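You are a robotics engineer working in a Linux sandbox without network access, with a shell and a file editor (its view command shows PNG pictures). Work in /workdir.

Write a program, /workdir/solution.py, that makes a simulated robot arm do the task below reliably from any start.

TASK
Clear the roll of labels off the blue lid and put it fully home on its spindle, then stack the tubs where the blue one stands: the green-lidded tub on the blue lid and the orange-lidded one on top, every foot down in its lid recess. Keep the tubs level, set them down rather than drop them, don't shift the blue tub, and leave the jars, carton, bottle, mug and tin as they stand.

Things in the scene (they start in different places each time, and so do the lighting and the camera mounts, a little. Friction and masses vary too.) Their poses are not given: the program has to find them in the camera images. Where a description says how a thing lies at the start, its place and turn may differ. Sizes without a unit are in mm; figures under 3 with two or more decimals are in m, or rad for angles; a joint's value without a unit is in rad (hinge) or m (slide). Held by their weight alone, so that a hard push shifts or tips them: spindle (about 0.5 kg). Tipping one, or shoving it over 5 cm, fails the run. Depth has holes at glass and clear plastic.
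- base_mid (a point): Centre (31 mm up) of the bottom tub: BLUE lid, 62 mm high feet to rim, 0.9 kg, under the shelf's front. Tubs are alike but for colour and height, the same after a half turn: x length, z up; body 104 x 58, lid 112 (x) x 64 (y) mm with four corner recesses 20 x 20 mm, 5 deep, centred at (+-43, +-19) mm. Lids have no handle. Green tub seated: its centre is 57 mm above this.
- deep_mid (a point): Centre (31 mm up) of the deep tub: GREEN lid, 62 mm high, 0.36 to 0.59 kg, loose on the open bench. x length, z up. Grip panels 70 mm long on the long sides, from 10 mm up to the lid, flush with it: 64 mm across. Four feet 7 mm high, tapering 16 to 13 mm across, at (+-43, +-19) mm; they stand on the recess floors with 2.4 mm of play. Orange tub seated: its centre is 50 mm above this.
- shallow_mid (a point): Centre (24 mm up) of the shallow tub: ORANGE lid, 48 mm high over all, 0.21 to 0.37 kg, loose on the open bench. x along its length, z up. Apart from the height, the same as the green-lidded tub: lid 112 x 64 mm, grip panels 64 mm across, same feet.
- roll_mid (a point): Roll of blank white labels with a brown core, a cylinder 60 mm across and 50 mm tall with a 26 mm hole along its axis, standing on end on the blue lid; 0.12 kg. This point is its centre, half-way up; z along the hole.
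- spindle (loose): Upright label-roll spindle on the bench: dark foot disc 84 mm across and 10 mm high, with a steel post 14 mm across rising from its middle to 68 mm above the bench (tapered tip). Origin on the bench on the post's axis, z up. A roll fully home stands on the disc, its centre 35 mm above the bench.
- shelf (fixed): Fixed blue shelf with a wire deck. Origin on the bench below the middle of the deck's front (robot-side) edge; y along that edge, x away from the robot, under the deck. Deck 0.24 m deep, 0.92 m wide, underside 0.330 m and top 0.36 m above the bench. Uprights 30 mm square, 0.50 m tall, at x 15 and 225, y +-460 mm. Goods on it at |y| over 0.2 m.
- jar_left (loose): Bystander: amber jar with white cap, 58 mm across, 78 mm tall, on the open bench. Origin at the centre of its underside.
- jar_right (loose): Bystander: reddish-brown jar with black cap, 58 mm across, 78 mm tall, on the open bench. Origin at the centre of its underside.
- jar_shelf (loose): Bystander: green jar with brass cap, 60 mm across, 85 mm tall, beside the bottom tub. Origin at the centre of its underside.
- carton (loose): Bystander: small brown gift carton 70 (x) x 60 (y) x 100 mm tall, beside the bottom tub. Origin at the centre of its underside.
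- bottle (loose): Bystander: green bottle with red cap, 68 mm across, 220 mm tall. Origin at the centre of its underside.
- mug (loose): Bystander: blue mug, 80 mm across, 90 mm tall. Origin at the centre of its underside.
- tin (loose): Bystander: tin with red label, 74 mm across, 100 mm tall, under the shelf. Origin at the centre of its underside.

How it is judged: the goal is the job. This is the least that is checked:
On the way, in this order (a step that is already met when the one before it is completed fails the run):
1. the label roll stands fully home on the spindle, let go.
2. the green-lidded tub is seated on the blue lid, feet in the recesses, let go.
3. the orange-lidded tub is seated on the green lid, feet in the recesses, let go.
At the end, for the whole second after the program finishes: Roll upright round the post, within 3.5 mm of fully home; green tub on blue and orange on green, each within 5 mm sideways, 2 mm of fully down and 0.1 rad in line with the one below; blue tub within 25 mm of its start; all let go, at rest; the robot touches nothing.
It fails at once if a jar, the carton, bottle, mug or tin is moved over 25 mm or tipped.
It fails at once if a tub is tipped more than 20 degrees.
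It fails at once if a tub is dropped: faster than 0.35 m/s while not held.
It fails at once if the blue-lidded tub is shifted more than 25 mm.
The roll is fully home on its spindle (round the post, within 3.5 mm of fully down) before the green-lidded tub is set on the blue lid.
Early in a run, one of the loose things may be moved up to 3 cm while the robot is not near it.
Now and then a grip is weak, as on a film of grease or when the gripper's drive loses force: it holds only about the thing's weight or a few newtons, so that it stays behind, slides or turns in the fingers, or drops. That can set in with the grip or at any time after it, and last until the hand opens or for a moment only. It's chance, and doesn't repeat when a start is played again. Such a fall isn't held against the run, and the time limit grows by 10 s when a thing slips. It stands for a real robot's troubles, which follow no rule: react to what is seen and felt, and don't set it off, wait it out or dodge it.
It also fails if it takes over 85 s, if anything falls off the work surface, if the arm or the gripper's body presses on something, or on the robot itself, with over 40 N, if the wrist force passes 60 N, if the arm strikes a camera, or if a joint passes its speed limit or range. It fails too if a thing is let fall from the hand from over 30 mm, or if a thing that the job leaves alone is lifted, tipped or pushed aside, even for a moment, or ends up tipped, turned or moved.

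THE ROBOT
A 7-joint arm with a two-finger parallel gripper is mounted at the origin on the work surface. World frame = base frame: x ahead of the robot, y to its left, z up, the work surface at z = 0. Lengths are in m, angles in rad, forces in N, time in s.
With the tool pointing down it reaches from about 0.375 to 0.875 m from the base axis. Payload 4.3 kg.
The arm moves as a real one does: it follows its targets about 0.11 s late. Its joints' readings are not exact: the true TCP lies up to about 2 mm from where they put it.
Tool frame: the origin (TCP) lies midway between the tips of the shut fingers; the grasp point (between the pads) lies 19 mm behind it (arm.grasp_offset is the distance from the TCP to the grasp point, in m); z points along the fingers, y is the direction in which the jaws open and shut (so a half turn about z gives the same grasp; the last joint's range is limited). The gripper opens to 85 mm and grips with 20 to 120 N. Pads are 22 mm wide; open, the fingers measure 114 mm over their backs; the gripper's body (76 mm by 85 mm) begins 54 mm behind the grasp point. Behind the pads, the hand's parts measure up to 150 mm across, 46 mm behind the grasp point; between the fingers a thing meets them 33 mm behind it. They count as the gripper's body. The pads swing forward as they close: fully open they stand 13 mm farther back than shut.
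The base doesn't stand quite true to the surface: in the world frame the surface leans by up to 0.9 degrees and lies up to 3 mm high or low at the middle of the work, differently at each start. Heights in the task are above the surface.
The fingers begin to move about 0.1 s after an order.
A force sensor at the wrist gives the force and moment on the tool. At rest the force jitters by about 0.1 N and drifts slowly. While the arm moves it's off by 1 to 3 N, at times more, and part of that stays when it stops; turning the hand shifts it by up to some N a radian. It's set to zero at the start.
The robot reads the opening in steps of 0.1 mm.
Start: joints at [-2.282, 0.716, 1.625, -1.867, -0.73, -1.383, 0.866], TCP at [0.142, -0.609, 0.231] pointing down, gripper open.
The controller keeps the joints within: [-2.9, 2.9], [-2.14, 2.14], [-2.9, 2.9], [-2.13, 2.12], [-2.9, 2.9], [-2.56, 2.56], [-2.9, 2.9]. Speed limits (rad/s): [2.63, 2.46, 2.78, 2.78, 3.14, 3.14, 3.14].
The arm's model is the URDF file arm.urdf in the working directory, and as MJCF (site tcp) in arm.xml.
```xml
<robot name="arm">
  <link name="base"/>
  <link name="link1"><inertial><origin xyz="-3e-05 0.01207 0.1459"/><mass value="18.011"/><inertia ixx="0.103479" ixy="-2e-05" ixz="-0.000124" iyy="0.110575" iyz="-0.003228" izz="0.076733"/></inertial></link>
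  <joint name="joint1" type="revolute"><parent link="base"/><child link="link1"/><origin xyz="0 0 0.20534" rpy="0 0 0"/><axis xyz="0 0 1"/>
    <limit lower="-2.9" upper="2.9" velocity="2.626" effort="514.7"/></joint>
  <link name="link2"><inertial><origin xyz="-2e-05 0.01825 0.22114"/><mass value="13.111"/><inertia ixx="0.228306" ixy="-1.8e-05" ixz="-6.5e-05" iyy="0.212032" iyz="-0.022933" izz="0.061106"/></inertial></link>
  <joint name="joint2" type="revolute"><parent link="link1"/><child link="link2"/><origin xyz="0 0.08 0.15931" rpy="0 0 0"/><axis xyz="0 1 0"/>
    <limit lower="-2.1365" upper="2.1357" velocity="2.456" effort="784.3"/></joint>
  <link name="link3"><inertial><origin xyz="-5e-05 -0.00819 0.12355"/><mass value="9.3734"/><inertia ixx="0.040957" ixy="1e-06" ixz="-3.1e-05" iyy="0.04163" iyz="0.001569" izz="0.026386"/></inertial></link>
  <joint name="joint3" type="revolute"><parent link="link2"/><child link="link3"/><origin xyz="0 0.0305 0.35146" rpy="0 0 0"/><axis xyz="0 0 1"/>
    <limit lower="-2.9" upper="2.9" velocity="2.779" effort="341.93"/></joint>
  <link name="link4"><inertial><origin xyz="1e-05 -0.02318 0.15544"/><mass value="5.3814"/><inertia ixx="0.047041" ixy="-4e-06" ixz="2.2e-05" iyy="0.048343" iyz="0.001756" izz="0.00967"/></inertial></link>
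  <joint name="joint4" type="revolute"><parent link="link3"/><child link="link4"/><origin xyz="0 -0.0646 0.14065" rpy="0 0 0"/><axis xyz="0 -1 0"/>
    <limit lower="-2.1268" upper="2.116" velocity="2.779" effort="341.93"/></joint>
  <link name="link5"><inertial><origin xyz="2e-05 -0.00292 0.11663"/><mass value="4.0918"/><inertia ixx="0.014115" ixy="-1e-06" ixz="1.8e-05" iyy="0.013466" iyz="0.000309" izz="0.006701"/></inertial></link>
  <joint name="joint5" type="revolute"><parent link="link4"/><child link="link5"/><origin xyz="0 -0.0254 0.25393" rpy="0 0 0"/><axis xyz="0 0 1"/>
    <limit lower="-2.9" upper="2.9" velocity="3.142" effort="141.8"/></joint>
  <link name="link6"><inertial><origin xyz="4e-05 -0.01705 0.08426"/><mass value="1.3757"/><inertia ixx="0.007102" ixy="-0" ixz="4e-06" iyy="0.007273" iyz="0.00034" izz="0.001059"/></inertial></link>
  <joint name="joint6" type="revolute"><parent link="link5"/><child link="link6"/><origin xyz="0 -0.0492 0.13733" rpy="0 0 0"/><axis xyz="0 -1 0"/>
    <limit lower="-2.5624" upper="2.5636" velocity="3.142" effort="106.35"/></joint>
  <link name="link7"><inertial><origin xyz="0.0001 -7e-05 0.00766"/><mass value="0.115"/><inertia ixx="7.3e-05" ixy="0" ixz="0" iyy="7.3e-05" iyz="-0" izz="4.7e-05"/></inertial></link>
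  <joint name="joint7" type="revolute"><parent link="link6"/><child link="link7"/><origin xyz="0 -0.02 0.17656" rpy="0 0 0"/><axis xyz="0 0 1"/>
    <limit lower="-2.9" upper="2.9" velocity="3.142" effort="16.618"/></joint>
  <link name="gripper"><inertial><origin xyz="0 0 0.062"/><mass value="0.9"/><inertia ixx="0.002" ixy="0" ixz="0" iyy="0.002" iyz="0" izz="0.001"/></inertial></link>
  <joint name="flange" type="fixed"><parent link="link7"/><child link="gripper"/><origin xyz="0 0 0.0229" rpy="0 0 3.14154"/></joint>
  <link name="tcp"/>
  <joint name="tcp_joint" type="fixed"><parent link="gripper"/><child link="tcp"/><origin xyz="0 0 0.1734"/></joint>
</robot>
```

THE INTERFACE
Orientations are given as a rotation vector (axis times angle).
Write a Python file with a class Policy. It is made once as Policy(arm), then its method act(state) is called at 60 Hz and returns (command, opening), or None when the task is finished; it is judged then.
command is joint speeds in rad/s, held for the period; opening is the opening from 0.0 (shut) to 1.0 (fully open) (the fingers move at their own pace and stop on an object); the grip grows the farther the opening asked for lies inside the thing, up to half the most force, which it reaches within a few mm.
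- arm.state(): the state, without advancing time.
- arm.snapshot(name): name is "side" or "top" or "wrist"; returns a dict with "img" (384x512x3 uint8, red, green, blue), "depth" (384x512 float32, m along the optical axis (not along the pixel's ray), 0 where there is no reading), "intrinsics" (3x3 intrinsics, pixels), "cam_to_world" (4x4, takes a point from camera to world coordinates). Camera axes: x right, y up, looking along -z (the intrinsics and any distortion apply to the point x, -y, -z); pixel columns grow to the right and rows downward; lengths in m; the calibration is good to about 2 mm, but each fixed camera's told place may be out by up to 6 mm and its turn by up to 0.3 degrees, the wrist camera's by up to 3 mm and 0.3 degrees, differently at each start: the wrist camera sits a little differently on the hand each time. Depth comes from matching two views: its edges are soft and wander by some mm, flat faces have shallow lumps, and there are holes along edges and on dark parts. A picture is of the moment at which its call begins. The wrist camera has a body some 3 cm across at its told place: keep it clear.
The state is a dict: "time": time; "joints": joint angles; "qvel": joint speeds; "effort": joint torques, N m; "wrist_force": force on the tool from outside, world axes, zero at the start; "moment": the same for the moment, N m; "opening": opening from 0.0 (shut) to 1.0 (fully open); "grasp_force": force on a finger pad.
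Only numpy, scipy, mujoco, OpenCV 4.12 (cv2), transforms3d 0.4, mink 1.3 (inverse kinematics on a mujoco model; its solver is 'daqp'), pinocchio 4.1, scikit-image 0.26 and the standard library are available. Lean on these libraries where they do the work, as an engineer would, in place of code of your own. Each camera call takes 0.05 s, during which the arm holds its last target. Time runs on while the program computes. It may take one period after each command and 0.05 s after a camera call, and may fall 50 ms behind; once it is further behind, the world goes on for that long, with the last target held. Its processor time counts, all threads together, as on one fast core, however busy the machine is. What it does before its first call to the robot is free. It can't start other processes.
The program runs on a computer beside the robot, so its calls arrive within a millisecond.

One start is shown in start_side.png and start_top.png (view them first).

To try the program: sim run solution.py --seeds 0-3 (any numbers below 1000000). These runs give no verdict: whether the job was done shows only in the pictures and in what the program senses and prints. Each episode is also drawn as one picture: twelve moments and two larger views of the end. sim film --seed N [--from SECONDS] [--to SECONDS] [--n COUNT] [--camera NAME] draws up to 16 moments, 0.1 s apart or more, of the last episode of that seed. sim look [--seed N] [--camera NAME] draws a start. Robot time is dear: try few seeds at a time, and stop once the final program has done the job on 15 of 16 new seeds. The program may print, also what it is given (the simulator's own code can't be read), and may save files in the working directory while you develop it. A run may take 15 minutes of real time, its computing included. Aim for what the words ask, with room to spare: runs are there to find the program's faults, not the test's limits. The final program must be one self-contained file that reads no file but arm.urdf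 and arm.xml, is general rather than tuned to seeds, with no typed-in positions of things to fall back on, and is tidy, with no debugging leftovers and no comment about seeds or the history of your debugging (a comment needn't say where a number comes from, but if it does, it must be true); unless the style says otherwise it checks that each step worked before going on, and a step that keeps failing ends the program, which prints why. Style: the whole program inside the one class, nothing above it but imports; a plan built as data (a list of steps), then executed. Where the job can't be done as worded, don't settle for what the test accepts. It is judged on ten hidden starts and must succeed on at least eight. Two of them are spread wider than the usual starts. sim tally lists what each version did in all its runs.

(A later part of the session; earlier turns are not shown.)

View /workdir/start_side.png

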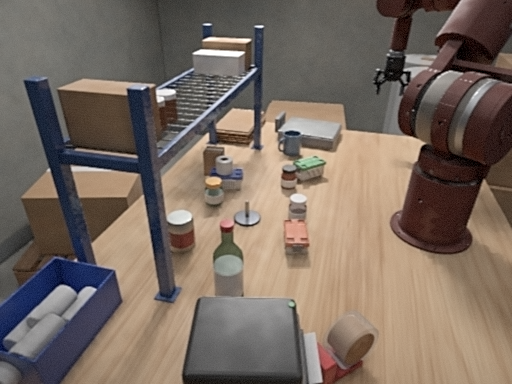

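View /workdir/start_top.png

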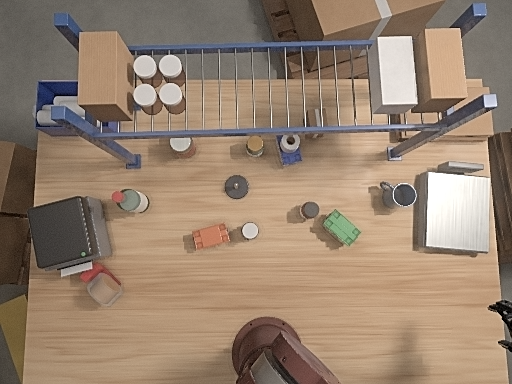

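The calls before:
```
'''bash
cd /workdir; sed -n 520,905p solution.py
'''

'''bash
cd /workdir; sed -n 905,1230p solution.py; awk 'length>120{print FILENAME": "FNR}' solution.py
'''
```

```text
            return [pose, self.raised(pose, self.HOVER + self.sink(name))]

        best = (-1., None)
        for seat in sorted(self.seats(name, base, grip), key=lambda pose: abs(pose[3] - self.pose[3])):
            enough = min(self.ROOM, self.clearance([seat])[0])
            if enough > best[0] + .001:
                option = self.postured(seat, passage, self.SWIVELS[:3], enough)
                best = option if option[0] > best[0] + .001 else best
        return best

    def tilts_for(self, name, base):
        """The tilts with which the thing can be put on its base, with the room each leaves there."""
        self.map_obstacles(without=name)
        tilts = self.TILTS if name in self.TUBS else self.ROLL_TILTS
        rooms = {tilt: self.best_seat(name, base, np.linalg.inv(self.tool(self.grasp_on(name, tilt))))[0]
                 for tilt in tilts}
        most = max(rooms.values())
        if most < self.TIGHT:
            raise self.Fault(f"no room for the hand at the {base}")
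        return {tilt: room for tilt, room in rooms.items() if room >= .75 * most}

    def best_grasp(self, name, tilts, slides=(0.,), swivels=SWIVELS[:3]):
        """The grasp with the most room; among equals, the earliest listed and the least turned."""
        def passage(pose):
            standoff = self.way_out(pose, self.STANDOFF)
            return [pose, self.raised(pose, self.HOVER), (pose + standoff) / 2, standoff]

        self.map_obstacles(without=name)
        bearing = np.arctan2(*self.things[name][1::-1, 3])
        best = None
        for slide, (tilt, limit) in itertools.product(slides, tilts.items()):
            for pose in sorted(self.grasps(name, tilt, slide), key=lambda p: abs(p[3] - bearing)):
                floor = best.room + .002 if best else self.TIGHT
                shunned = any(np.all(np.abs(pose - end)[:5] < (.012, .012, .012, .1, .1)) for end in self.dead_ends)
                facing_back = pose[3] - bearing > np.pi - 1.6 * pose[4]
                limit_here = min(limit, self.clearance([pose])[0])
                if shunned or facing_back or abs(pose[4]) > .9 or limit_here <= floor:
                    continue
                room, pose = self.postured(pose, passage, swivels, limit_here)
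                if room > floor:
                    best = SimpleNamespace(pose=pose, standoff=passage(pose)[-1], tilt=tilt, slide=slide, room=room)
        return best

    def open_spot(self, tilt):
        """The hand pose and the pose of the held thing for setting it down in the open."""
        name, grip = self.held.name, self.held.grip
        here = (self.tool(self.pose) @ grip)[:2, 3]
        spots = [here] + [r * np.array([np.cos(a), np.sin(a)])
                          for r in np.arange(.42, .6, .035) for a in np.arange(-.7, .71, .07)]
        options = [(xy, np.arctan2(xy[1], xy[0]) + turn + flip, flip)
                   for xy in spots for turn in np.radians([0, 25, 50, 75]) for flip in (0, np.pi)
                   if all(np.linalg.norm(xy - end[:2]) > .09 for end in self.dead_ends)]
        options.sort(key=lambda o: np.linalg.norm(o[0] - here) + .05 * (abs(o[1] - self.pose[3]) + o[2]))
        swivels = sorted(self.SWIVELS, key=lambda swivel: abs(swivel - self.pose[5]))[:3]
        best_room, best = self.TIGHT, None
        for xy, yaw, flip in options:
            place = self.upright([*xy, self.SIZE[name][2]], yaw)
            down = self.hand_pose(place @ np.linalg.inv(grip), None, grip)
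            again = self.hand_pose(place @ self.upright((0, 0, 0), flip) @ self.tool(self.grasp_on(name, tilt)))
            room = min(self.clearance([down], carrying=True)[0], self.clearance([again])[0])
            if room > best_room:
                closer = again * (.98, .98, 1, 1, 1, 1)
                room = min(room, self.rate([again, closer, self.raised(closer, self.STANDOFF)], least=best_room))
            if room > best_room:
                room, down = self.postured(down, lambda p: [p, self.raised(p, self.STANDOFF)], swivels, room)
            if room > best_room:
                best_room, best = room, (down, place)
            if best_room >= .9 * self.ROOM:
                break
        if best is None:
            raise self.Fault("no open spot to set it down")
        return best

    def postured(self, pose, passage, swivels, enough=ROOM):
        """The room on a passage through a hand pose, and that pose, with the best elbow swivel."""
        options = []
        for swivel in swivels:
            trial = np.r_[pose[:5], swivel]
            room = min(enough, self.rate(passage(trial))) if self.rate([trial]) > 0 else -1.
            options.append((room, trial))
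            if room >= enough - .001:
                break
        return max(options, key=lambda option: option[0])

    def way_out(self, pose, distance):
        """Straight up, or back along the fingers where that is clearer."""
        ends = (self.raised(pose, distance), self.backed(pose, distance))
        return max(ends, key=lambda end: self.rate([(pose + end) / 2, end], planning=False))

    def open_air(self, y):
        """A point above the clutter and in front of the shelf."""
        front = (self.shelf @ (0, y - self.shelf[1, 3], 0, 1))[0]
        return np.array([max(front - .13, .49), y, .27])

    def lookout(self, y):
        point = self.open_air(y)
        pose = np.r_[point, np.arctan2(y, point[0]) + .1, np.radians(20)]
        room, pose = self.postured(pose, lambda p: [p], self.SWIVELS[:3])
        if room < self.TIGHT:
            raise self.Fault("there is no clear pose to look from")
        return pose

    @staticmethod
    def nearest(poses, pose):
        return min(poses, key=lambda other: np.abs(other - pose).sum())

    @staticmethod
    def raised(pose, height):
        return pose + (0, 0, height, 0, 0, 0)

    def backed(self, pose, distance):
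        return pose - np.r_[distance * self.tool(pose)[:3, 2], 0, 0, 0]

    # ------------------------------------------------------------------ frames and kinematics

    @staticmethod
    def upright(position, yaw):
        c, s = np.cos(yaw), np.sin(yaw)
        x, y, z = position
        return np.array([[c, -s, 0, x], [s, c, 0, y], [0, 0, 1, z], [0, 0, 0, 1.]])

    @staticmethod
    def apply(frame, points):
        return points @ frame[:3, :3].T + frame[:3, 3]

    @staticmethod
    def tool(pose):
        x, y, z, yaw, tilt = pose[:5]
        cy, sy, ct, st = np.cos(yaw), np.sin(yaw), np.cos(tilt), np.sin(tilt)
        return np.array([[-cy * ct, -sy, cy * st, x], [-sy * ct, cy, sy * st, y], [-st, 0, -ct, z], [0, 0, 0, 1]])

    def hand_pose(self, tool, like=None, grip=None):
        """The hand pose nearest a tool frame, in the posture of `like`, keeping a held thing in place."""
        near, swivel = (np.arctan2(tool[1, 3], tool[0, 3]) + 1.6, self.SWIVELS[0]) if like is None else like[[3, 5]]
        heading = near + (np.arctan2(-tool[0, 1], tool[1, 1]) - near + np.pi) % (2 * np.pi) - np.pi
        pose = np.r_[tool[:3, 3], heading, np.arctan2(-tool[2, 0], -tool[2, 2]), swivel]
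        if grip is not None:
            foot = grip @ (0, 0, -self.SIZE[self.held.name][2] if self.held else 0, 1)
            pose[:3] += ((tool - self.tool(pose)) @ foot)[:3]
        return pose

    def tool_at(self, joints):
        self.config.update(joints)
        return np.linalg.inv(self.bench) @ self.config.get_transform_frame_to_world("tcp", "site").as_matrix()

    def tool_now(self):
        return self.tool_at(self.state["joints"])

    def solve(self, pose, seed=None, planning=False):
        """Joint angles for a hand pose, or None if it is out of reach or the wrist is nearly straight.

        When planning, the margins leave scope for the corrections that a closer look brings."""
        target, swivel = self.bench @ self.tool(pose), pose[5]
        if seed is None:
            wrist = target[:2, 3] - .37 * target[:2, 2]
            bearing = np.arctan2(wrist[1], wrist[0])
            seed = np.array([bearing - .55 * swivel, .6 - .55 * swivel, swivel, -1.7, .3 - 1.1 * swivel, -1.,
                             2.9 + .8 * swivel - .7 * (pose[3] - bearing)])
        self.config.update(seed)
        self.tcp_task.set_target(mink.SE3.from_matrix(target))
        self.swivel_task.set_target(np.full(7, swivel))
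        margin, bend = (np.array([.1, .1, .1, .07, .15, .1, .15]), .4) if planning else (.025, .2)
        for _ in range(14):
            step = mink.solve_ik(self.config, [self.tcp_task, self.swivel_task], 1., "daqp", 1e-6, limits=[])
            size = np.abs(step).max()
            self.config.integrate_inplace(step, min(1., .5 / max(size, 1e-9)))
            if size < .004:
                joints = self.config.q
                inside = np.all(np.abs(joints) < self.model.jnt_range[:, 1] - margin)
                return joints if inside and joints[5] < -bend and joints[3] < -bend else None
        return None

    def solve_path(self, poses, joints):
        path = [joints]
        for pose in poses[1:]:
            path.append(self.solve(pose, path[-1]))
            if path[-1] is None:
                return None
        return np.array(path)

    # ------------------------------------------------------------------ clearance

    def outline(self, name, step):
        """Points on the top and bottom faces of a thing, in its own frame."""
        length, width, height = self.SIZE[name]
        axes = [np.linspace(-size / 2, size / 2, int(size / step) + 2) for size in (length, width)]
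        points = np.array(list(itertools.product(*axes, (0, -height))))
        if name not in self.TUBS:
            points[:, :2] /= np.maximum(1, np.linalg.norm(points[:, :2], axis=1) / (width / 2))[:, None]
        return points

    def map_obstacles(self, without=None):
        """Turn the clutter and the known things into columns standing on the bench."""
        neighbours = cKDTree(self.clutter).query(self.clutter, [4], distance_upper_bound=.01)[0]
        parts = [self.clutter[np.isfinite(neighbours[:, 0])]]
        for name, pose in self.things.items():
            if name != without:
                parts.append(self.apply(pose, self.outline(name, .004)))
                if name == "spindle":
                    parts.append(self.apply(pose, np.array([[0, 0, self.POST_LENGTH]])))
        points, cell = np.vstack(parts), .005
        corner = points[:, :2].min(axis=0) - .04
        index = np.round((points[:, :2] - corner) / cell).astype(int)
        top = np.zeros(index.max(axis=0) + 9, np.float32)
        np.maximum.at(top, tuple(index.T), points[:, 2])
        # Of the glass bottle only the cap has depth: widen tall things by its shoulder.
        shoulder = cv2.getStructuringElement(cv2.MORPH_ELLIPSE, (11, 11))
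        top = np.maximum(top, cv2.dilate(np.where(top > .19, top, 0), shoulder))
        top = ndimage.grey_closing(top, 3)
        foot = ndimage.grey_erosion(top, 3)
        cells = np.argwhere(top > .005)
        top, foot = top[tuple(cells.T)], foot[tuple(cells.T)]
        layers = [np.c_[corner + cells * cell, top - drop][top - drop >= foot]
                  for drop in np.arange(0, self.CLUTTER_TOP, .008)]
        self.obstacles = cKDTree(np.vstack(layers), balanced_tree=False)

    def gaps(self, centres, radii):
        """Distance from each sphere to the clutter and to the shelf's deck, goods and uprights."""
        reach = radii.max() + 2 * self.ROOM
        gap = self.obstacles.query(centres, distance_upper_bound=reach)[0]
        local = self.apply(np.linalg.inv(self.shelf), centres)
        local[..., 1] = np.abs(local[..., 1])
        for low, high in (((0, 0, .33), (.24, .475, .36)), ((self.goods_front, .2, .36), (.24, .475, .53)),
                          ((0, .445, 0), (.03, .475, .5))):
            gap = np.minimum(gap, np.linalg.norm(local - np.clip(local, low, high), axis=-1))
        return gap - radii

    def clearance(self, poses, carrying=False):
        """Room round the hand, and what it carries, at each pose."""
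        spheres = self.hand
        if carrying and self.held:
            load = self.apply(self.held.grip, self.outline(self.held.name, .033))
            spheres = np.vstack([spheres, np.c_[load, np.full(len(load), .003)]])
        centres = np.array([self.apply(self.tool(pose), spheres[:, :3]) for pose in poses])
        return self.gaps(centres, spheres[:, 3]).min(axis=1)

    def body_clearance(self, joints):
        """Room round the arm and the hand."""
        centres, radii = [self.apply(self.tool_at(joints), self.hand[:, :3])], [self.hand[:, 3]]
        to_bench = np.linalg.inv(self.bench)
        for link, spheres in self.LINKS.items():
            body = self.config.data.body(link)
            centres.append(self.apply(to_bench, spheres[:, :3] @ body.xmat.reshape(3, 3).T + body.xpos))
            radii.append(spheres[:, 3])
        return self.gaps(np.vstack(centres), np.concatenate(radii)).min()

    def rate(self, poses, planning=True, least=0.):
        """The smallest room at some hand poses, capped at ROOM; negative if one is out of reach.

        The search stops at the first pose with less than `least`."""
        room, joints = self.ROOM, None
        for pose in poses:
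            joints = self.solve(pose, joints, planning)
            if joints is None:
                return -1.
            room = min(room, self.body_clearance(joints))
            if room < least:
                break
        return room

    # ------------------------------------------------------------------ motion

    def travel(self, goal, blame=None):
        """Go to a hand pose. If there is no way, the grasp pose `blame` is not chosen again."""
        for stops in self.itineraries(goal):
            paths = []
            for start, end in zip([self.pose] + stops, stops):
                paths.append(self.route(start, paths[-1][-1] if paths else self.joints, end))
                if paths[-1] is None:
                    break
            else:
                for path, stop in zip(paths, stops):
                    yield from self.follow(path, speed=.4 if self.held else .6)
                    self.pose = stop.copy()
                return
        if blame is not None:
            self.dead_ends.append(blame)
        raise self.NoWay("no clear way there")

    def itineraries(self, goal):
        """Straight to the goal, or else by a stop in the open where the hand can turn."""
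        yield [goal]
        for y in (np.clip(goal[1], -.2, .2), 0):
            place = self.open_air(y) - (0, 0, .06)
            before, after = np.r_[place, self.pose[3:]], np.r_[place, goal[3:]]
            for stops in ([before], [after], [before, after]):
                if all(self.rate([stop]) >= self.ROOM for stop in stops):
                    yield stops + [goal]

    def route(self, start, joints, goal):
        """Joint waypoints along the first candidate curve that is clear and within reach, or None."""
        ends = np.maximum(self.clearance([start, goal], carrying=True) - .003, -.003)
        least = .7 * max(0., min(self.rate([end], planning=False) for end in (start, goal))) - .001
        narrow = []
        for curve in self.curves(start, goal):
            away = np.linalg.norm(curve[:, None, :3] - curve[[0, -1], :3], axis=2)
            wanted = np.minimum(1.25 * self.ROOM, (ends + .15 * away).min(axis=1))
            room = self.clearance(curve, carrying=True)
            spare = (room - wanted).min()
            if spare >= 0 and (path := self.clear_path(curve, joints, least)) is not None:
                return path
            if spare < 0 and np.all(room > np.minimum(wanted, wanted / 2)):
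                narrow.append((spare, curve))
        narrow.sort(key=lambda option: -option[0])
        paths = (self.clear_path(curve, joints, least) for _, curve in narrow[:30])
        return next((path for path in paths if path is not None), None)

    def curves(self, start, goal):
        """Candidate ways, short ones first, thinning out among the long ones."""
        bends = np.array([(x, 0, z) for x in (0, -.08, -.17, .08) for z in (0, .07, .14, .22, .3)]
                         + [(0, y, z) for y in (-.13, .13) for z in (.04, .16)])
        timings = np.array([(1 / 3, 2 / 3), (.85, 1), (0, .15)])
        swivel_timings = 3 if abs(goal[5] - start[5]) > .01 else 1
        first, second, turn, swivel = np.indices((len(bends), len(bends), 3, swivel_timings)).reshape(4, -1)
        along = np.c_[np.where(first, .08, 1 / 3), np.where(second, .92, 2 / 3)]
        inner = start + np.stack([along] * 3 + [timings[turn]] * 2 + [timings[swivel]], axis=-1) * (goal - start)
        inner[..., :3] += bends[np.c_[first, second]]
        s = np.linspace(0, 1, 21)[:, None]
        curves = (1 - s) ** 3 * start + 3 * s * (1 - s) * np.c_[1 - s, s] @ inner + s ** 3 * goal
        steps = np.diff(curves, axis=1) * (1, 1, 1, .1, .1, .1)
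        cost = np.linalg.norm(steps, axis=2).sum(axis=1) + 4 * np.abs(steps).max(axis=(1, 2))
        if self.held:
            # A load should not pass over a bystander when there is a short way round.
            beneath = cKDTree(self.clutter[::4, :2]).query(curves[:, ::2, :2], distance_upper_bound=.05)[0]
            cost += .3 * np.isfinite(beneath).mean(axis=1)
        return curves[np.argsort(cost)[np.unique(np.geomspace(1, len(cost), 300).astype(int)) - 1]]

    def clear_path(self, curve, joints, least):
        """Joint waypoints for a curve, or None unless the whole arm keeps `least` room on it."""
        if self.rate(curve[4:-1:4], planning=False, least=least) < least:
            return None
        path = self.solve_path(curve, joints)
        if path is None or np.abs(np.diff(path, axis=0)).max() > .5:
            return None
        return path if min(map(self.body_clearance, path[1:-1])) >= least else None

    def line(self, goal, speed=.25, max_force=20.):
        path = self.solve_path(np.linspace(self.pose, goal, 5), self.joints)
        if path is None:
            raise self.Fault("the move is out of reach")
        yield from self.follow(path, speed, max_force)
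        self.pose = goal.copy()

    def follow(self, path, speed, max_force=20.):
        """Run through joint waypoints from rest to rest, stopping on a knock or a lost grip."""
        knots = np.linspace(0, 1, len(path))
        spline = CubicSpline(knots, np.c_[path, [self.tool_at(joints)[:3, 3] for joints in path]])

        def sample(count):
            t = (np.arange(count) + .5) / count
            pace = np.sin(np.pi / 2 * np.minimum(1, np.minimum(t, 1 - t) / .35))
            return spline(np.r_[0, np.cumsum(pace) / pace.sum()])

        velocity = np.diff(sample(60), axis=0) * 60
        acceleration = np.diff(velocity, axis=0) * 60
        duration = max((np.abs(velocity[:, :7]) / (.7 * self.JOINT_SPEED)).max(),
                       np.linalg.norm(velocity[:, 7:], axis=1).max() / speed,
                       np.sqrt(np.abs(acceleration[:, :7]).max() / 8.),
                       np.sqrt(np.linalg.norm(acceleration[:, 7:], axis=1).max() / 2.), .05)
        calm = np.array(self.state["wrist_force"])
        for joints in sample(int(np.ceil(duration * self.RATE)))[1:, :7]:
            yield self.step_to(joints)
            force = self.state["wrist_force"]
            if np.linalg.norm(force - calm) > max_force and np.linalg.norm(force) > np.linalg.norm(calm):
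                yield from self.halt()
                raise self.Fault("the hand met something")
            if self.held and not self.gripping():
                raise self.Fault("the grip was lost")

    def halt(self):
        """Draw the joint target back to where the arm is."""
        for joints in np.linspace(self.joints, self.state["joints"], 11)[1:]:
            yield self.step_to(joints)

    def step_to(self, joints):
        if joints is None:
            raise self.Fault("the move is out of reach")
        command = (joints - self.joints) * self.RATE
        self.joints = np.array(joints)
        return command

    def wait(self, seconds):
        for _ in range(max(1, round(seconds * self.RATE))):
            yield np.zeros(7)

    def settle(self):
```

```text
    def settle(self):
        """Wait for the arm to catch up with its target."""
        yield from self.wait(.15)
        for _ in range(6):
            if np.linalg.norm(self.tool_now()[:3, 3] - self.pose[:3]) < .0012:
                return
            yield from self.wait(.05)

    # ------------------------------------------------------------------ seeing

    def view(self, camera):
        """A picture with a bench-frame point and two colour ratios for each pixel."""
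        shot = self.arm.snapshot(camera)
        depth, lens = shot["depth"], shot["intrinsics"]
        to_bench = self.top_fix if camera == "top" else np.linalg.inv(self.bench)
        frame = to_bench @ shot["cam_to_world"] @ np.diag([1., -1, -1, 1])
        rows, columns = np.indices(depth.shape, dtype=np.float32)
        rays = cv2.merge([(columns - np.float32(lens[0, 2])) / np.float32(lens[0, 0]) * depth,
                          (rows - np.float32(lens[1, 2])) / np.float32(lens[1, 1]) * depth, depth])
        red, green, blue = cv2.split(cv2.log(cv2.blur(shot["img"].astype(np.float32), (3, 3)) + 4))
        tool = self.tool_now() if camera == "top" else to_bench @ shot["cam_to_world"] @ np.linalg.inv(self.camera)
        spread = cv2.morphologyEx(depth, cv2.MORPH_GRADIENT, np.ones((3, 3)))
        x, y, z = cv2.split(cv2.transform(rays, (np.linalg.inv(tool) @ frame)[:3]))
        fingers = (np.abs(x) < .024) & (np.abs(y) > self.state["opening"] * self.STROKE / 2 - .004)
        hand = (depth > 0) & (z < .004) & (np.abs(y) < .09) & (fingers | (np.abs(x) < .055) & (z < -.075))
        return SimpleNamespace(camera=camera, frame=frame, lens=lens, depth=depth, tool=tool, hand=hand,
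                               located=set(),
                               points=cv2.transform(rays, frame[:3]), valid=depth > 0,
                               smooth=(depth > 0) & (spread < .035 * depth),
                               warm=red - green, yellow=green - blue, lit=green > np.log(24))

    def coloured(self, view, name, slack=0.):
        warm_low, warm_high, yellow_low, yellow_high = self.COLOUR[name] + slack * np.array([-1, 1, -1, 1])
        return (view.lit & (view.warm > warm_low) & (view.warm < warm_high)
                & (view.yellow > yellow_low) & (view.yellow < yellow_high))

    @staticmethod
    def in_reach(points):
        radius = np.hypot(points[..., 0], points[..., 1])
        return (radius > .25) & (radius < .95) & (points[..., 0] > 0)

    def levelling(self, view):
        """The small motion that brings the bench, as this view has it, to z = 0."""
        points = view.points[::4, ::4][view.smooth[::4, ::4]].astype(float)
        points = points[self.in_reach(points)]
        design, plane = np.c_[points[:, :2], np.ones(len(points))], np.zeros(3)
        for band in (.03, .012, .005, .004):
            flat = np.abs(points[:, 2] - design @ plane) < band
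            plane = np.linalg.lstsq(design[flat], points[flat, 2], rcond=None)[0]
        pivot = points[flat].mean(axis=0)
        level = np.eye(4)
        level[:3, :3] = Rotation.from_rotvec([-plane[1], plane[0], 0]).as_matrix()
        level[:3, 3] = pivot * (1, 1, 0) - level[:3, :3] @ pivot
        return level

    def locate_shelf(self, top):
        """Find the shelf's frame, from its front beam and uprights, and the front of its goods."""
        points = top.points[top.smooth & self.coloured(top, "blue")].astype(float)
        beam = points[(points[:, 2] > .335) & (points[:, 2] < .37) & (np.abs(points[:, 1]) < .35)]
        if len(beam) < 50:
            raise self.Fault("the shelf is not in sight")
        beam = beam[beam[:, 0] < np.percentile(beam[:, 0], 5) + .12]
        slope, _ = np.polyfit(beam[:, 1], beam[:, 0], 1)
        front = np.percentile(beam[:, 0] - slope * beam[:, 1], 5)
        shelf = self.upright((front, 0, 0), -np.arctan(slope))
        local = self.apply(np.linalg.inv(shelf), points)
        posts = local[(np.abs(local[:, 0] - .015) < .03) & (local[:, 2] > .15) & (local[:, 2] < .3), 1]
        sides = [np.median(side) - centre for side, centre in
                 ((posts[posts > .3], .45), (posts[posts < -.3], -.45)) if len(side)]
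        self.shelf = shelf @ self.upright((0, np.mean(sides) if sides else 0, 0), 0)
        local = self.apply(np.linalg.inv(self.shelf), top.points[top.smooth])
        goods = local[np.all(np.abs(local - (.1, 0, .49)) < (.15, .42, .11), axis=1), 0]
        self.goods_front = np.percentile(goods, .5) - .005 if len(goods) else 0.

    def look_around(self):
        """Bring the clutter and the things still on the open bench up to date."""
        for camera in ("top", "wrist"):
            view = self.view(camera)
            for name in self.LOOSE:
                if not self.placed.intersection((name, "roll" if name == "spindle" else name)):
                    self.spot(view, name)
            self.absorb(view)

    def absorb(self, view):
        """Add what a view shows to the clutter, and drop the clutter that it sees through."""
        seen = self.apply(np.linalg.inv(view.frame), self.clutter)
        pixel = np.round((seen @ view.lens.T)[:, 1::-1] / np.maximum(seen[:, 2:], .01)).astype(int)
        inside = np.all((pixel >= 0) & (pixel < view.depth.shape), axis=1) & (seen[:, 2] > .05)
        nearest = cv2.erode(view.depth, np.ones((3, 3)))
        gone = np.zeros(len(seen), bool)
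        gone[inside] = nearest[tuple(pixel[inside].T)] > seen[inside, 2] + .015

        height = view.points[..., 2]
        overhead = cv2.dilate((view.valid & (height > self.CLUTTER_TOP)).astype(np.uint8), np.ones((5, 5))) > 0
        use = view.smooth & ~overhead & (height > .018)
        stride = 1 if view.camera == "top" else 3
        fresh = view.points[::stride, ::stride][(use & ((view.depth < .6) | (stride == 1)))[::stride, ::stride]]
        fresh = fresh[self.in_reach(fresh)]
        in_tool = self.apply(np.linalg.inv(view.tool), fresh)
        fresh = fresh[np.any(np.abs(in_tool[:, :2]) > (.055, .09), axis=1) | (in_tool[:, 2] > .015)]

        points = np.vstack([fresh, self.clutter[~gone]])
        keep = np.ones(len(points), bool)
        for name, pose in self.things.items():
            distance = self.box_distance(self.apply(np.linalg.inv(pose), points), name)
            keep &= distance > .011
            if name not in view.located:
                keep[:len(fresh)] &= distance[:len(fresh)] > .022
        points = points[keep]
        voxels = np.round(points / .004).astype(np.int64) @ (1 << 20, 1 << 10, 1)
        self.clutter = points[np.unique(voxels, return_index=True)[1]]

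    def box_distance(self, local, name):
        """Roughly how far points in a thing's frame are from the space it takes up."""
        length, width, height = self.SIZE[name]
        x, y, z = np.moveaxis(local, -1, 0)
        if name in self.TUBS:
            aside = np.maximum(np.abs(x) - length / 2, np.abs(y) - width / 2)
        else:
            aside = np.hypot(x, y) - width / 2
        above = z - (self.POST_LENGTH if name == "spindle" else 0)
        return np.maximum(aside, np.maximum(above, -height - z))

    def patches(self, points):
        """Groups of points that hang together when seen from above."""
        if not len(points):
            return
        index = np.round((points[:, :2] - points[:, :2].min(axis=0)) / .004).astype(int) + 2
        grid = np.zeros(index.max(axis=0) + 3, bool)
        grid[tuple(index.T)] = True
        labels = ndimage.label(ndimage.binary_dilation(grid), np.ones((3, 3)))[0][tuple(index.T)]
        for label in np.flatnonzero(np.bincount(labels) >= 25):
            patch = points[labels == label]
            top = np.percentile(patch[:, 2], 85, method="nearest")
            face = np.abs(patch[:, 2] - top) < .011
            area = len(np.unique(index[labels == label][face] @ (1 << 10, 1))) * .004 ** 2
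            yield patch[face], top, area

    def spot(self, view, name, slack=0.):
        """Note a rough pose for a thing if the view shows a patch of its colour, size and height.

        A thing that is still missing is sought again with a wider range of colour, as for glare."""
        length, width, height = self.SIZE[name]
        low, high = (.004, .02) if name == "spindle" else (height - .012, .18 if name == "orange" else .135)
        stride = 1 if view.camera == "top" else 2
        height_seen = view.points[..., 2]
        mask = view.valid & ~view.hand & self.coloured(view, name, slack) & (height_seen > low) & (height_seen < high)
        if name == "spindle":
            mask = cv2.morphologyEx(mask.astype(np.uint8), cv2.MORPH_OPEN, np.ones((3, 3))) > 0
        points = view.points[::stride, ::stride][mask[::stride, ::stride]]
        points = points[self.in_reach(points)]
        if name in self.things:
            points = points[np.linalg.norm(points[:, :2] - self.things[name][:2, 3], axis=1) < .11]
        if name == "blue":
            return self.spot_blue(points)
        for tub in self.things.keys() & self.TUBS if name == "roll" else ():
            points = points[self.box_distance(self.apply(np.linalg.inv(self.things[tub]), points), tub) > .009]
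        found = []
        for face, top, area in self.patches(points):
            centre, sides, angle = cv2.minAreaRect(face[:, :2] * 1000)
            long, short = max(sides) / 1000, min(sides) / 1000
            yaw = np.radians(angle) + (sides[0] < sides[1]) * np.pi / 2
            pose = self.upright([*np.array(centre) / 1000, top], yaw)
            if name == "roll":
                on_lid = np.linalg.norm(pose[:2, 3] - self.things["blue"][:2, 3]) < .06
                rise = top - on_lid * self.SIZE["blue"][2]
                whole = short > .042 or name not in self.things
                fits = whole and .04 < long < .075 and area > .0008 and .043 < rise < .068
                ridge = face[face[:, 2] > top - .002, :2]
                if fits and rise > .055 and min(cv2.minAreaRect(ridge)[1]) < .04:
                    pose = self.lying_roll(ridge.astype(float), top)
            elif name == "spindle":
                fits = .055 < short and long < .1 and area > .002
            else:
                fits = abs(long - length) < .015 and abs(short - width) < .015 and area > .45 * length * width
            if fits:
                found.append((area, pose))
        if found:
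            self.things[name] = max(found, key=lambda option: option[0])[1]
            view.located.add(name)
        elif name not in self.things and not slack:
            self.spot(view, name, .05 if name == "spindle" else .11)

    def spot_blue(self, points):
        """The roll and the shelf hide the blue lid's far end, so it is placed by its near end."""
        local = self.apply(np.linalg.inv(self.shelf), points)
        local = local[(np.abs(local[:, 2] - self.SIZE["blue"][2]) < .012) & (np.abs(local[:, 1]) < .3)
                      & (np.abs(local[:, 0]) < .13)]
        face, top, _ = max(self.patches(local), key=lambda patch: patch[2], default=(None, 0, 0))
        if face is not None:
            lid = local[np.all(np.abs(local[:, :2] - face[:, :2].mean(axis=0)) < (.11, .05), axis=1)]
            middle = np.percentile(lid[:, 0], 2) + self.SIZE["blue"][0] / 2, np.percentile(lid[:, 1], (3, 97)).mean()
            self.things["blue"] = self.shelf @ self.upright((*middle, top), 0)

    def lying_roll(self, ridge, top):
        """Pose of the roll on its side: its axis runs along the ridge."""
        axis = np.r_[np.linalg.eigh(np.cov(ridge.T))[1][:, 1], 0]
        _, width, height = self.SIZE["roll"]
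        pose = np.eye(4)
        end = np.r_[ridge.mean(axis=0), top - width / 2] + axis * height / 2
        pose[:3] = np.c_[(0, 0, -1), np.cross(axis, (0, 0, -1)), axis, end]
        return pose

    def refine(self, wrist, name, turns, required=True):
        """Replace a thing's pose by the one that fits a close view."""
        seen = self.fit(wrist, name, self.things[name], turns)
        if seen is not None:
            self.things[name] = seen
            wrist.located.add(name)
        elif required:
            del self.things[name]
            raise self.Fault(f"the {name} is not where it was thought to be")

    def surface_distance(self, local, name):
        """Signed distance of points in a thing's frame from its surface."""
        x, y, z = np.abs(local[:, 0]), np.abs(local[:, 1]), local[:, 2]
        if name in self.TUBS:
            lid = np.maximum(np.maximum(x - .056, y - .032), z)
            recess = np.maximum(np.maximum(np.abs(x - .043), np.abs(y - .019)) - .01, -self.RECESS_DEPTH - z)
            return np.where(z < -.018, x - .052, np.maximum(lid, -recess))
        if name == "spindle":
            return np.where(np.hypot(x, y) > .034, np.hypot(x, y) - self.SIZE[name][0] / 2, z)
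        return self.box_distance(local, name)

    def evidence(self, view, name, pose, rough):
        """Points on the surface of a thing near this pose and, for a lid, pixels of its outline.

        Upright faces take on the bench's colour, so they are chosen by their place alone."""
        margin, height = .025 if rough else .007, self.SIZE[name][2]
        local = cv2.transform(view.points, np.linalg.inv(pose)[:3])
        x, y, z = cv2.split(local)
        eye = self.apply(np.linalg.inv(pose), view.frame[:3, 3])
        near = view.valid & (self.box_distance(local, name) < margin)
        solid = near & view.smooth & ~view.hand
        edge = np.empty((0, 2))
        if name == "spindle":
            # The near side of the disc's rim, and its top: the post is too thin for good depth.
            radius = np.hypot(x, y)
            facing = x * eye[0] + y * eye[1] > .2 * radius * np.linalg.norm(eye[:2])
            parts = [solid & facing & (radius > .03) & (np.abs(z + height / 2) < .0018),
                     solid & (radius > .02) & (radius < .033) & (np.abs(z) < .004)]
        elif name == "roll":
            solid &= (z > .012 - height) & (view.points[..., 2] > .012)
            parts = [solid & (np.hypot(x, y) > .017)]
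        else:
            mask = self.coloured(view, name) & (cv2.dilate(near.astype(np.uint8), np.ones((9, 9))) > 0)
            mask = cv2.morphologyEx(mask.astype(np.uint8), cv2.MORPH_OPEN, np.ones((3, 3)))
            parts = [solid & (cv2.erode(mask, np.ones((5, 5))) > 0) & (rough | (z > -.007))]
            if not rough:
                beside_latch = solid & (np.abs(np.abs(y) - .022) < .004) & (np.sign(eye[0]) * x > .047)
                parts.append(beside_latch & (z > .014 - height) & ((z > -.011) | (z < -.022)))
            edge = self.lid_outline(view, mask, (z > .004) & view.valid)
            if not rough:
                rays = (np.c_[edge, np.ones(len(edge))] @ np.linalg.inv(view.lens).T
                        @ (np.linalg.inv(pose) @ view.frame)[:3, :3].T)
                along = eye[0] - eye[2] * rays[:, 0] / rays[:, 2]
                edge = edge[np.sign(eye[0]) * along < .052]
        if parts[0].sum() < 40:
            return None, None
        return np.vstack([self.thin(view.points[part], 200) for part in parts]), self.thin(edge, 150)

    @staticmethod
    def lid_outline(view, mask, above):
        """The mask's outline where it is convex (the latches notch it) and nothing stands in front."""
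        contours = cv2.findContours(mask, cv2.RETR_EXTERNAL, cv2.CHAIN_APPROX_NONE)[0]
        if not contours:
            return np.empty((0, 2))
        edge = max(contours, key=cv2.contourArea)[:, 0]
        convex = cv2.polylines(np.zeros_like(mask), [cv2.convexHull(edge)], True, 1, 3) > 0
        front = (above | view.hand) & (mask == 0)
        front[[0, -1]] = front[:, [0, -1]] = True
        hidden = cv2.dilate(front.astype(np.uint8), np.ones((11, 11))) > 0
        return edge[(convex & ~hidden)[edge[:, 1], edge[:, 0]]]

    @staticmethod
    def thin(rows, count):
        return rows[::len(rows) // count + 1].astype(float)

    def fit(self, view, name, pose, turns):
        """The pose that fits a wrist view, or None. `turns` names the axes it may have turned about."""
        corners = np.array(list(itertools.product((-.056, .056), (-.032, .032), (0, -self.LID_THICKNESS))))
        to_camera = np.linalg.inv(view.frame)
        free = np.array([True] * 3 + [axis in turns for axis in "xy"] + ["z" in turns and name in self.TUBS])
        scale = np.array([.001] * 3 + [.02] * 3)[free]

        def moved(change):
            twist, shift = np.zeros(6), np.eye(4)
            twist[free] = change * scale
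            shift[:3, :3], shift[:3, 3] = cv2.Rodrigues(twist[3:])[0], twist[:3]
            return pose @ shift

        def misfit(change):
            trial = moved(change)
            errors = [self.surface_distance((points - trial[:3, 3]) @ trial[:3, :3], name)]
            if len(edge):
                seen = self.apply(to_camera @ trial, corners)
                sides = ConvexHull((seen @ view.lens.T)[:, :2] / seen[:, 2:]).equations
                errors.append((edge @ sides[:, :2].T + sides[:, 2]).max(axis=1) * seen[:, 2].mean() / view.lens[0, 0])
            return np.concatenate(errors) / .0007

        def residuals(change, rough):
            errors = misfit(change)
            soften = (1 + errors ** 2) ** .25 if rough else (1 + errors ** 2 / 4) ** .5
            return np.r_[errors / soften, change / 30]

        for rough in (True, False, False):
            points, edge = self.evidence(view, name, pose, rough)
            if points is None:
                return None
            change = least_squares(residuals, np.zeros(len(scale)), args=(rough,), ftol=1e-3, max_nfev=20).x
            quality = np.median(np.abs(misfit(change)))
            pose = moved(change)
        return pose if quality < 2. else None
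```

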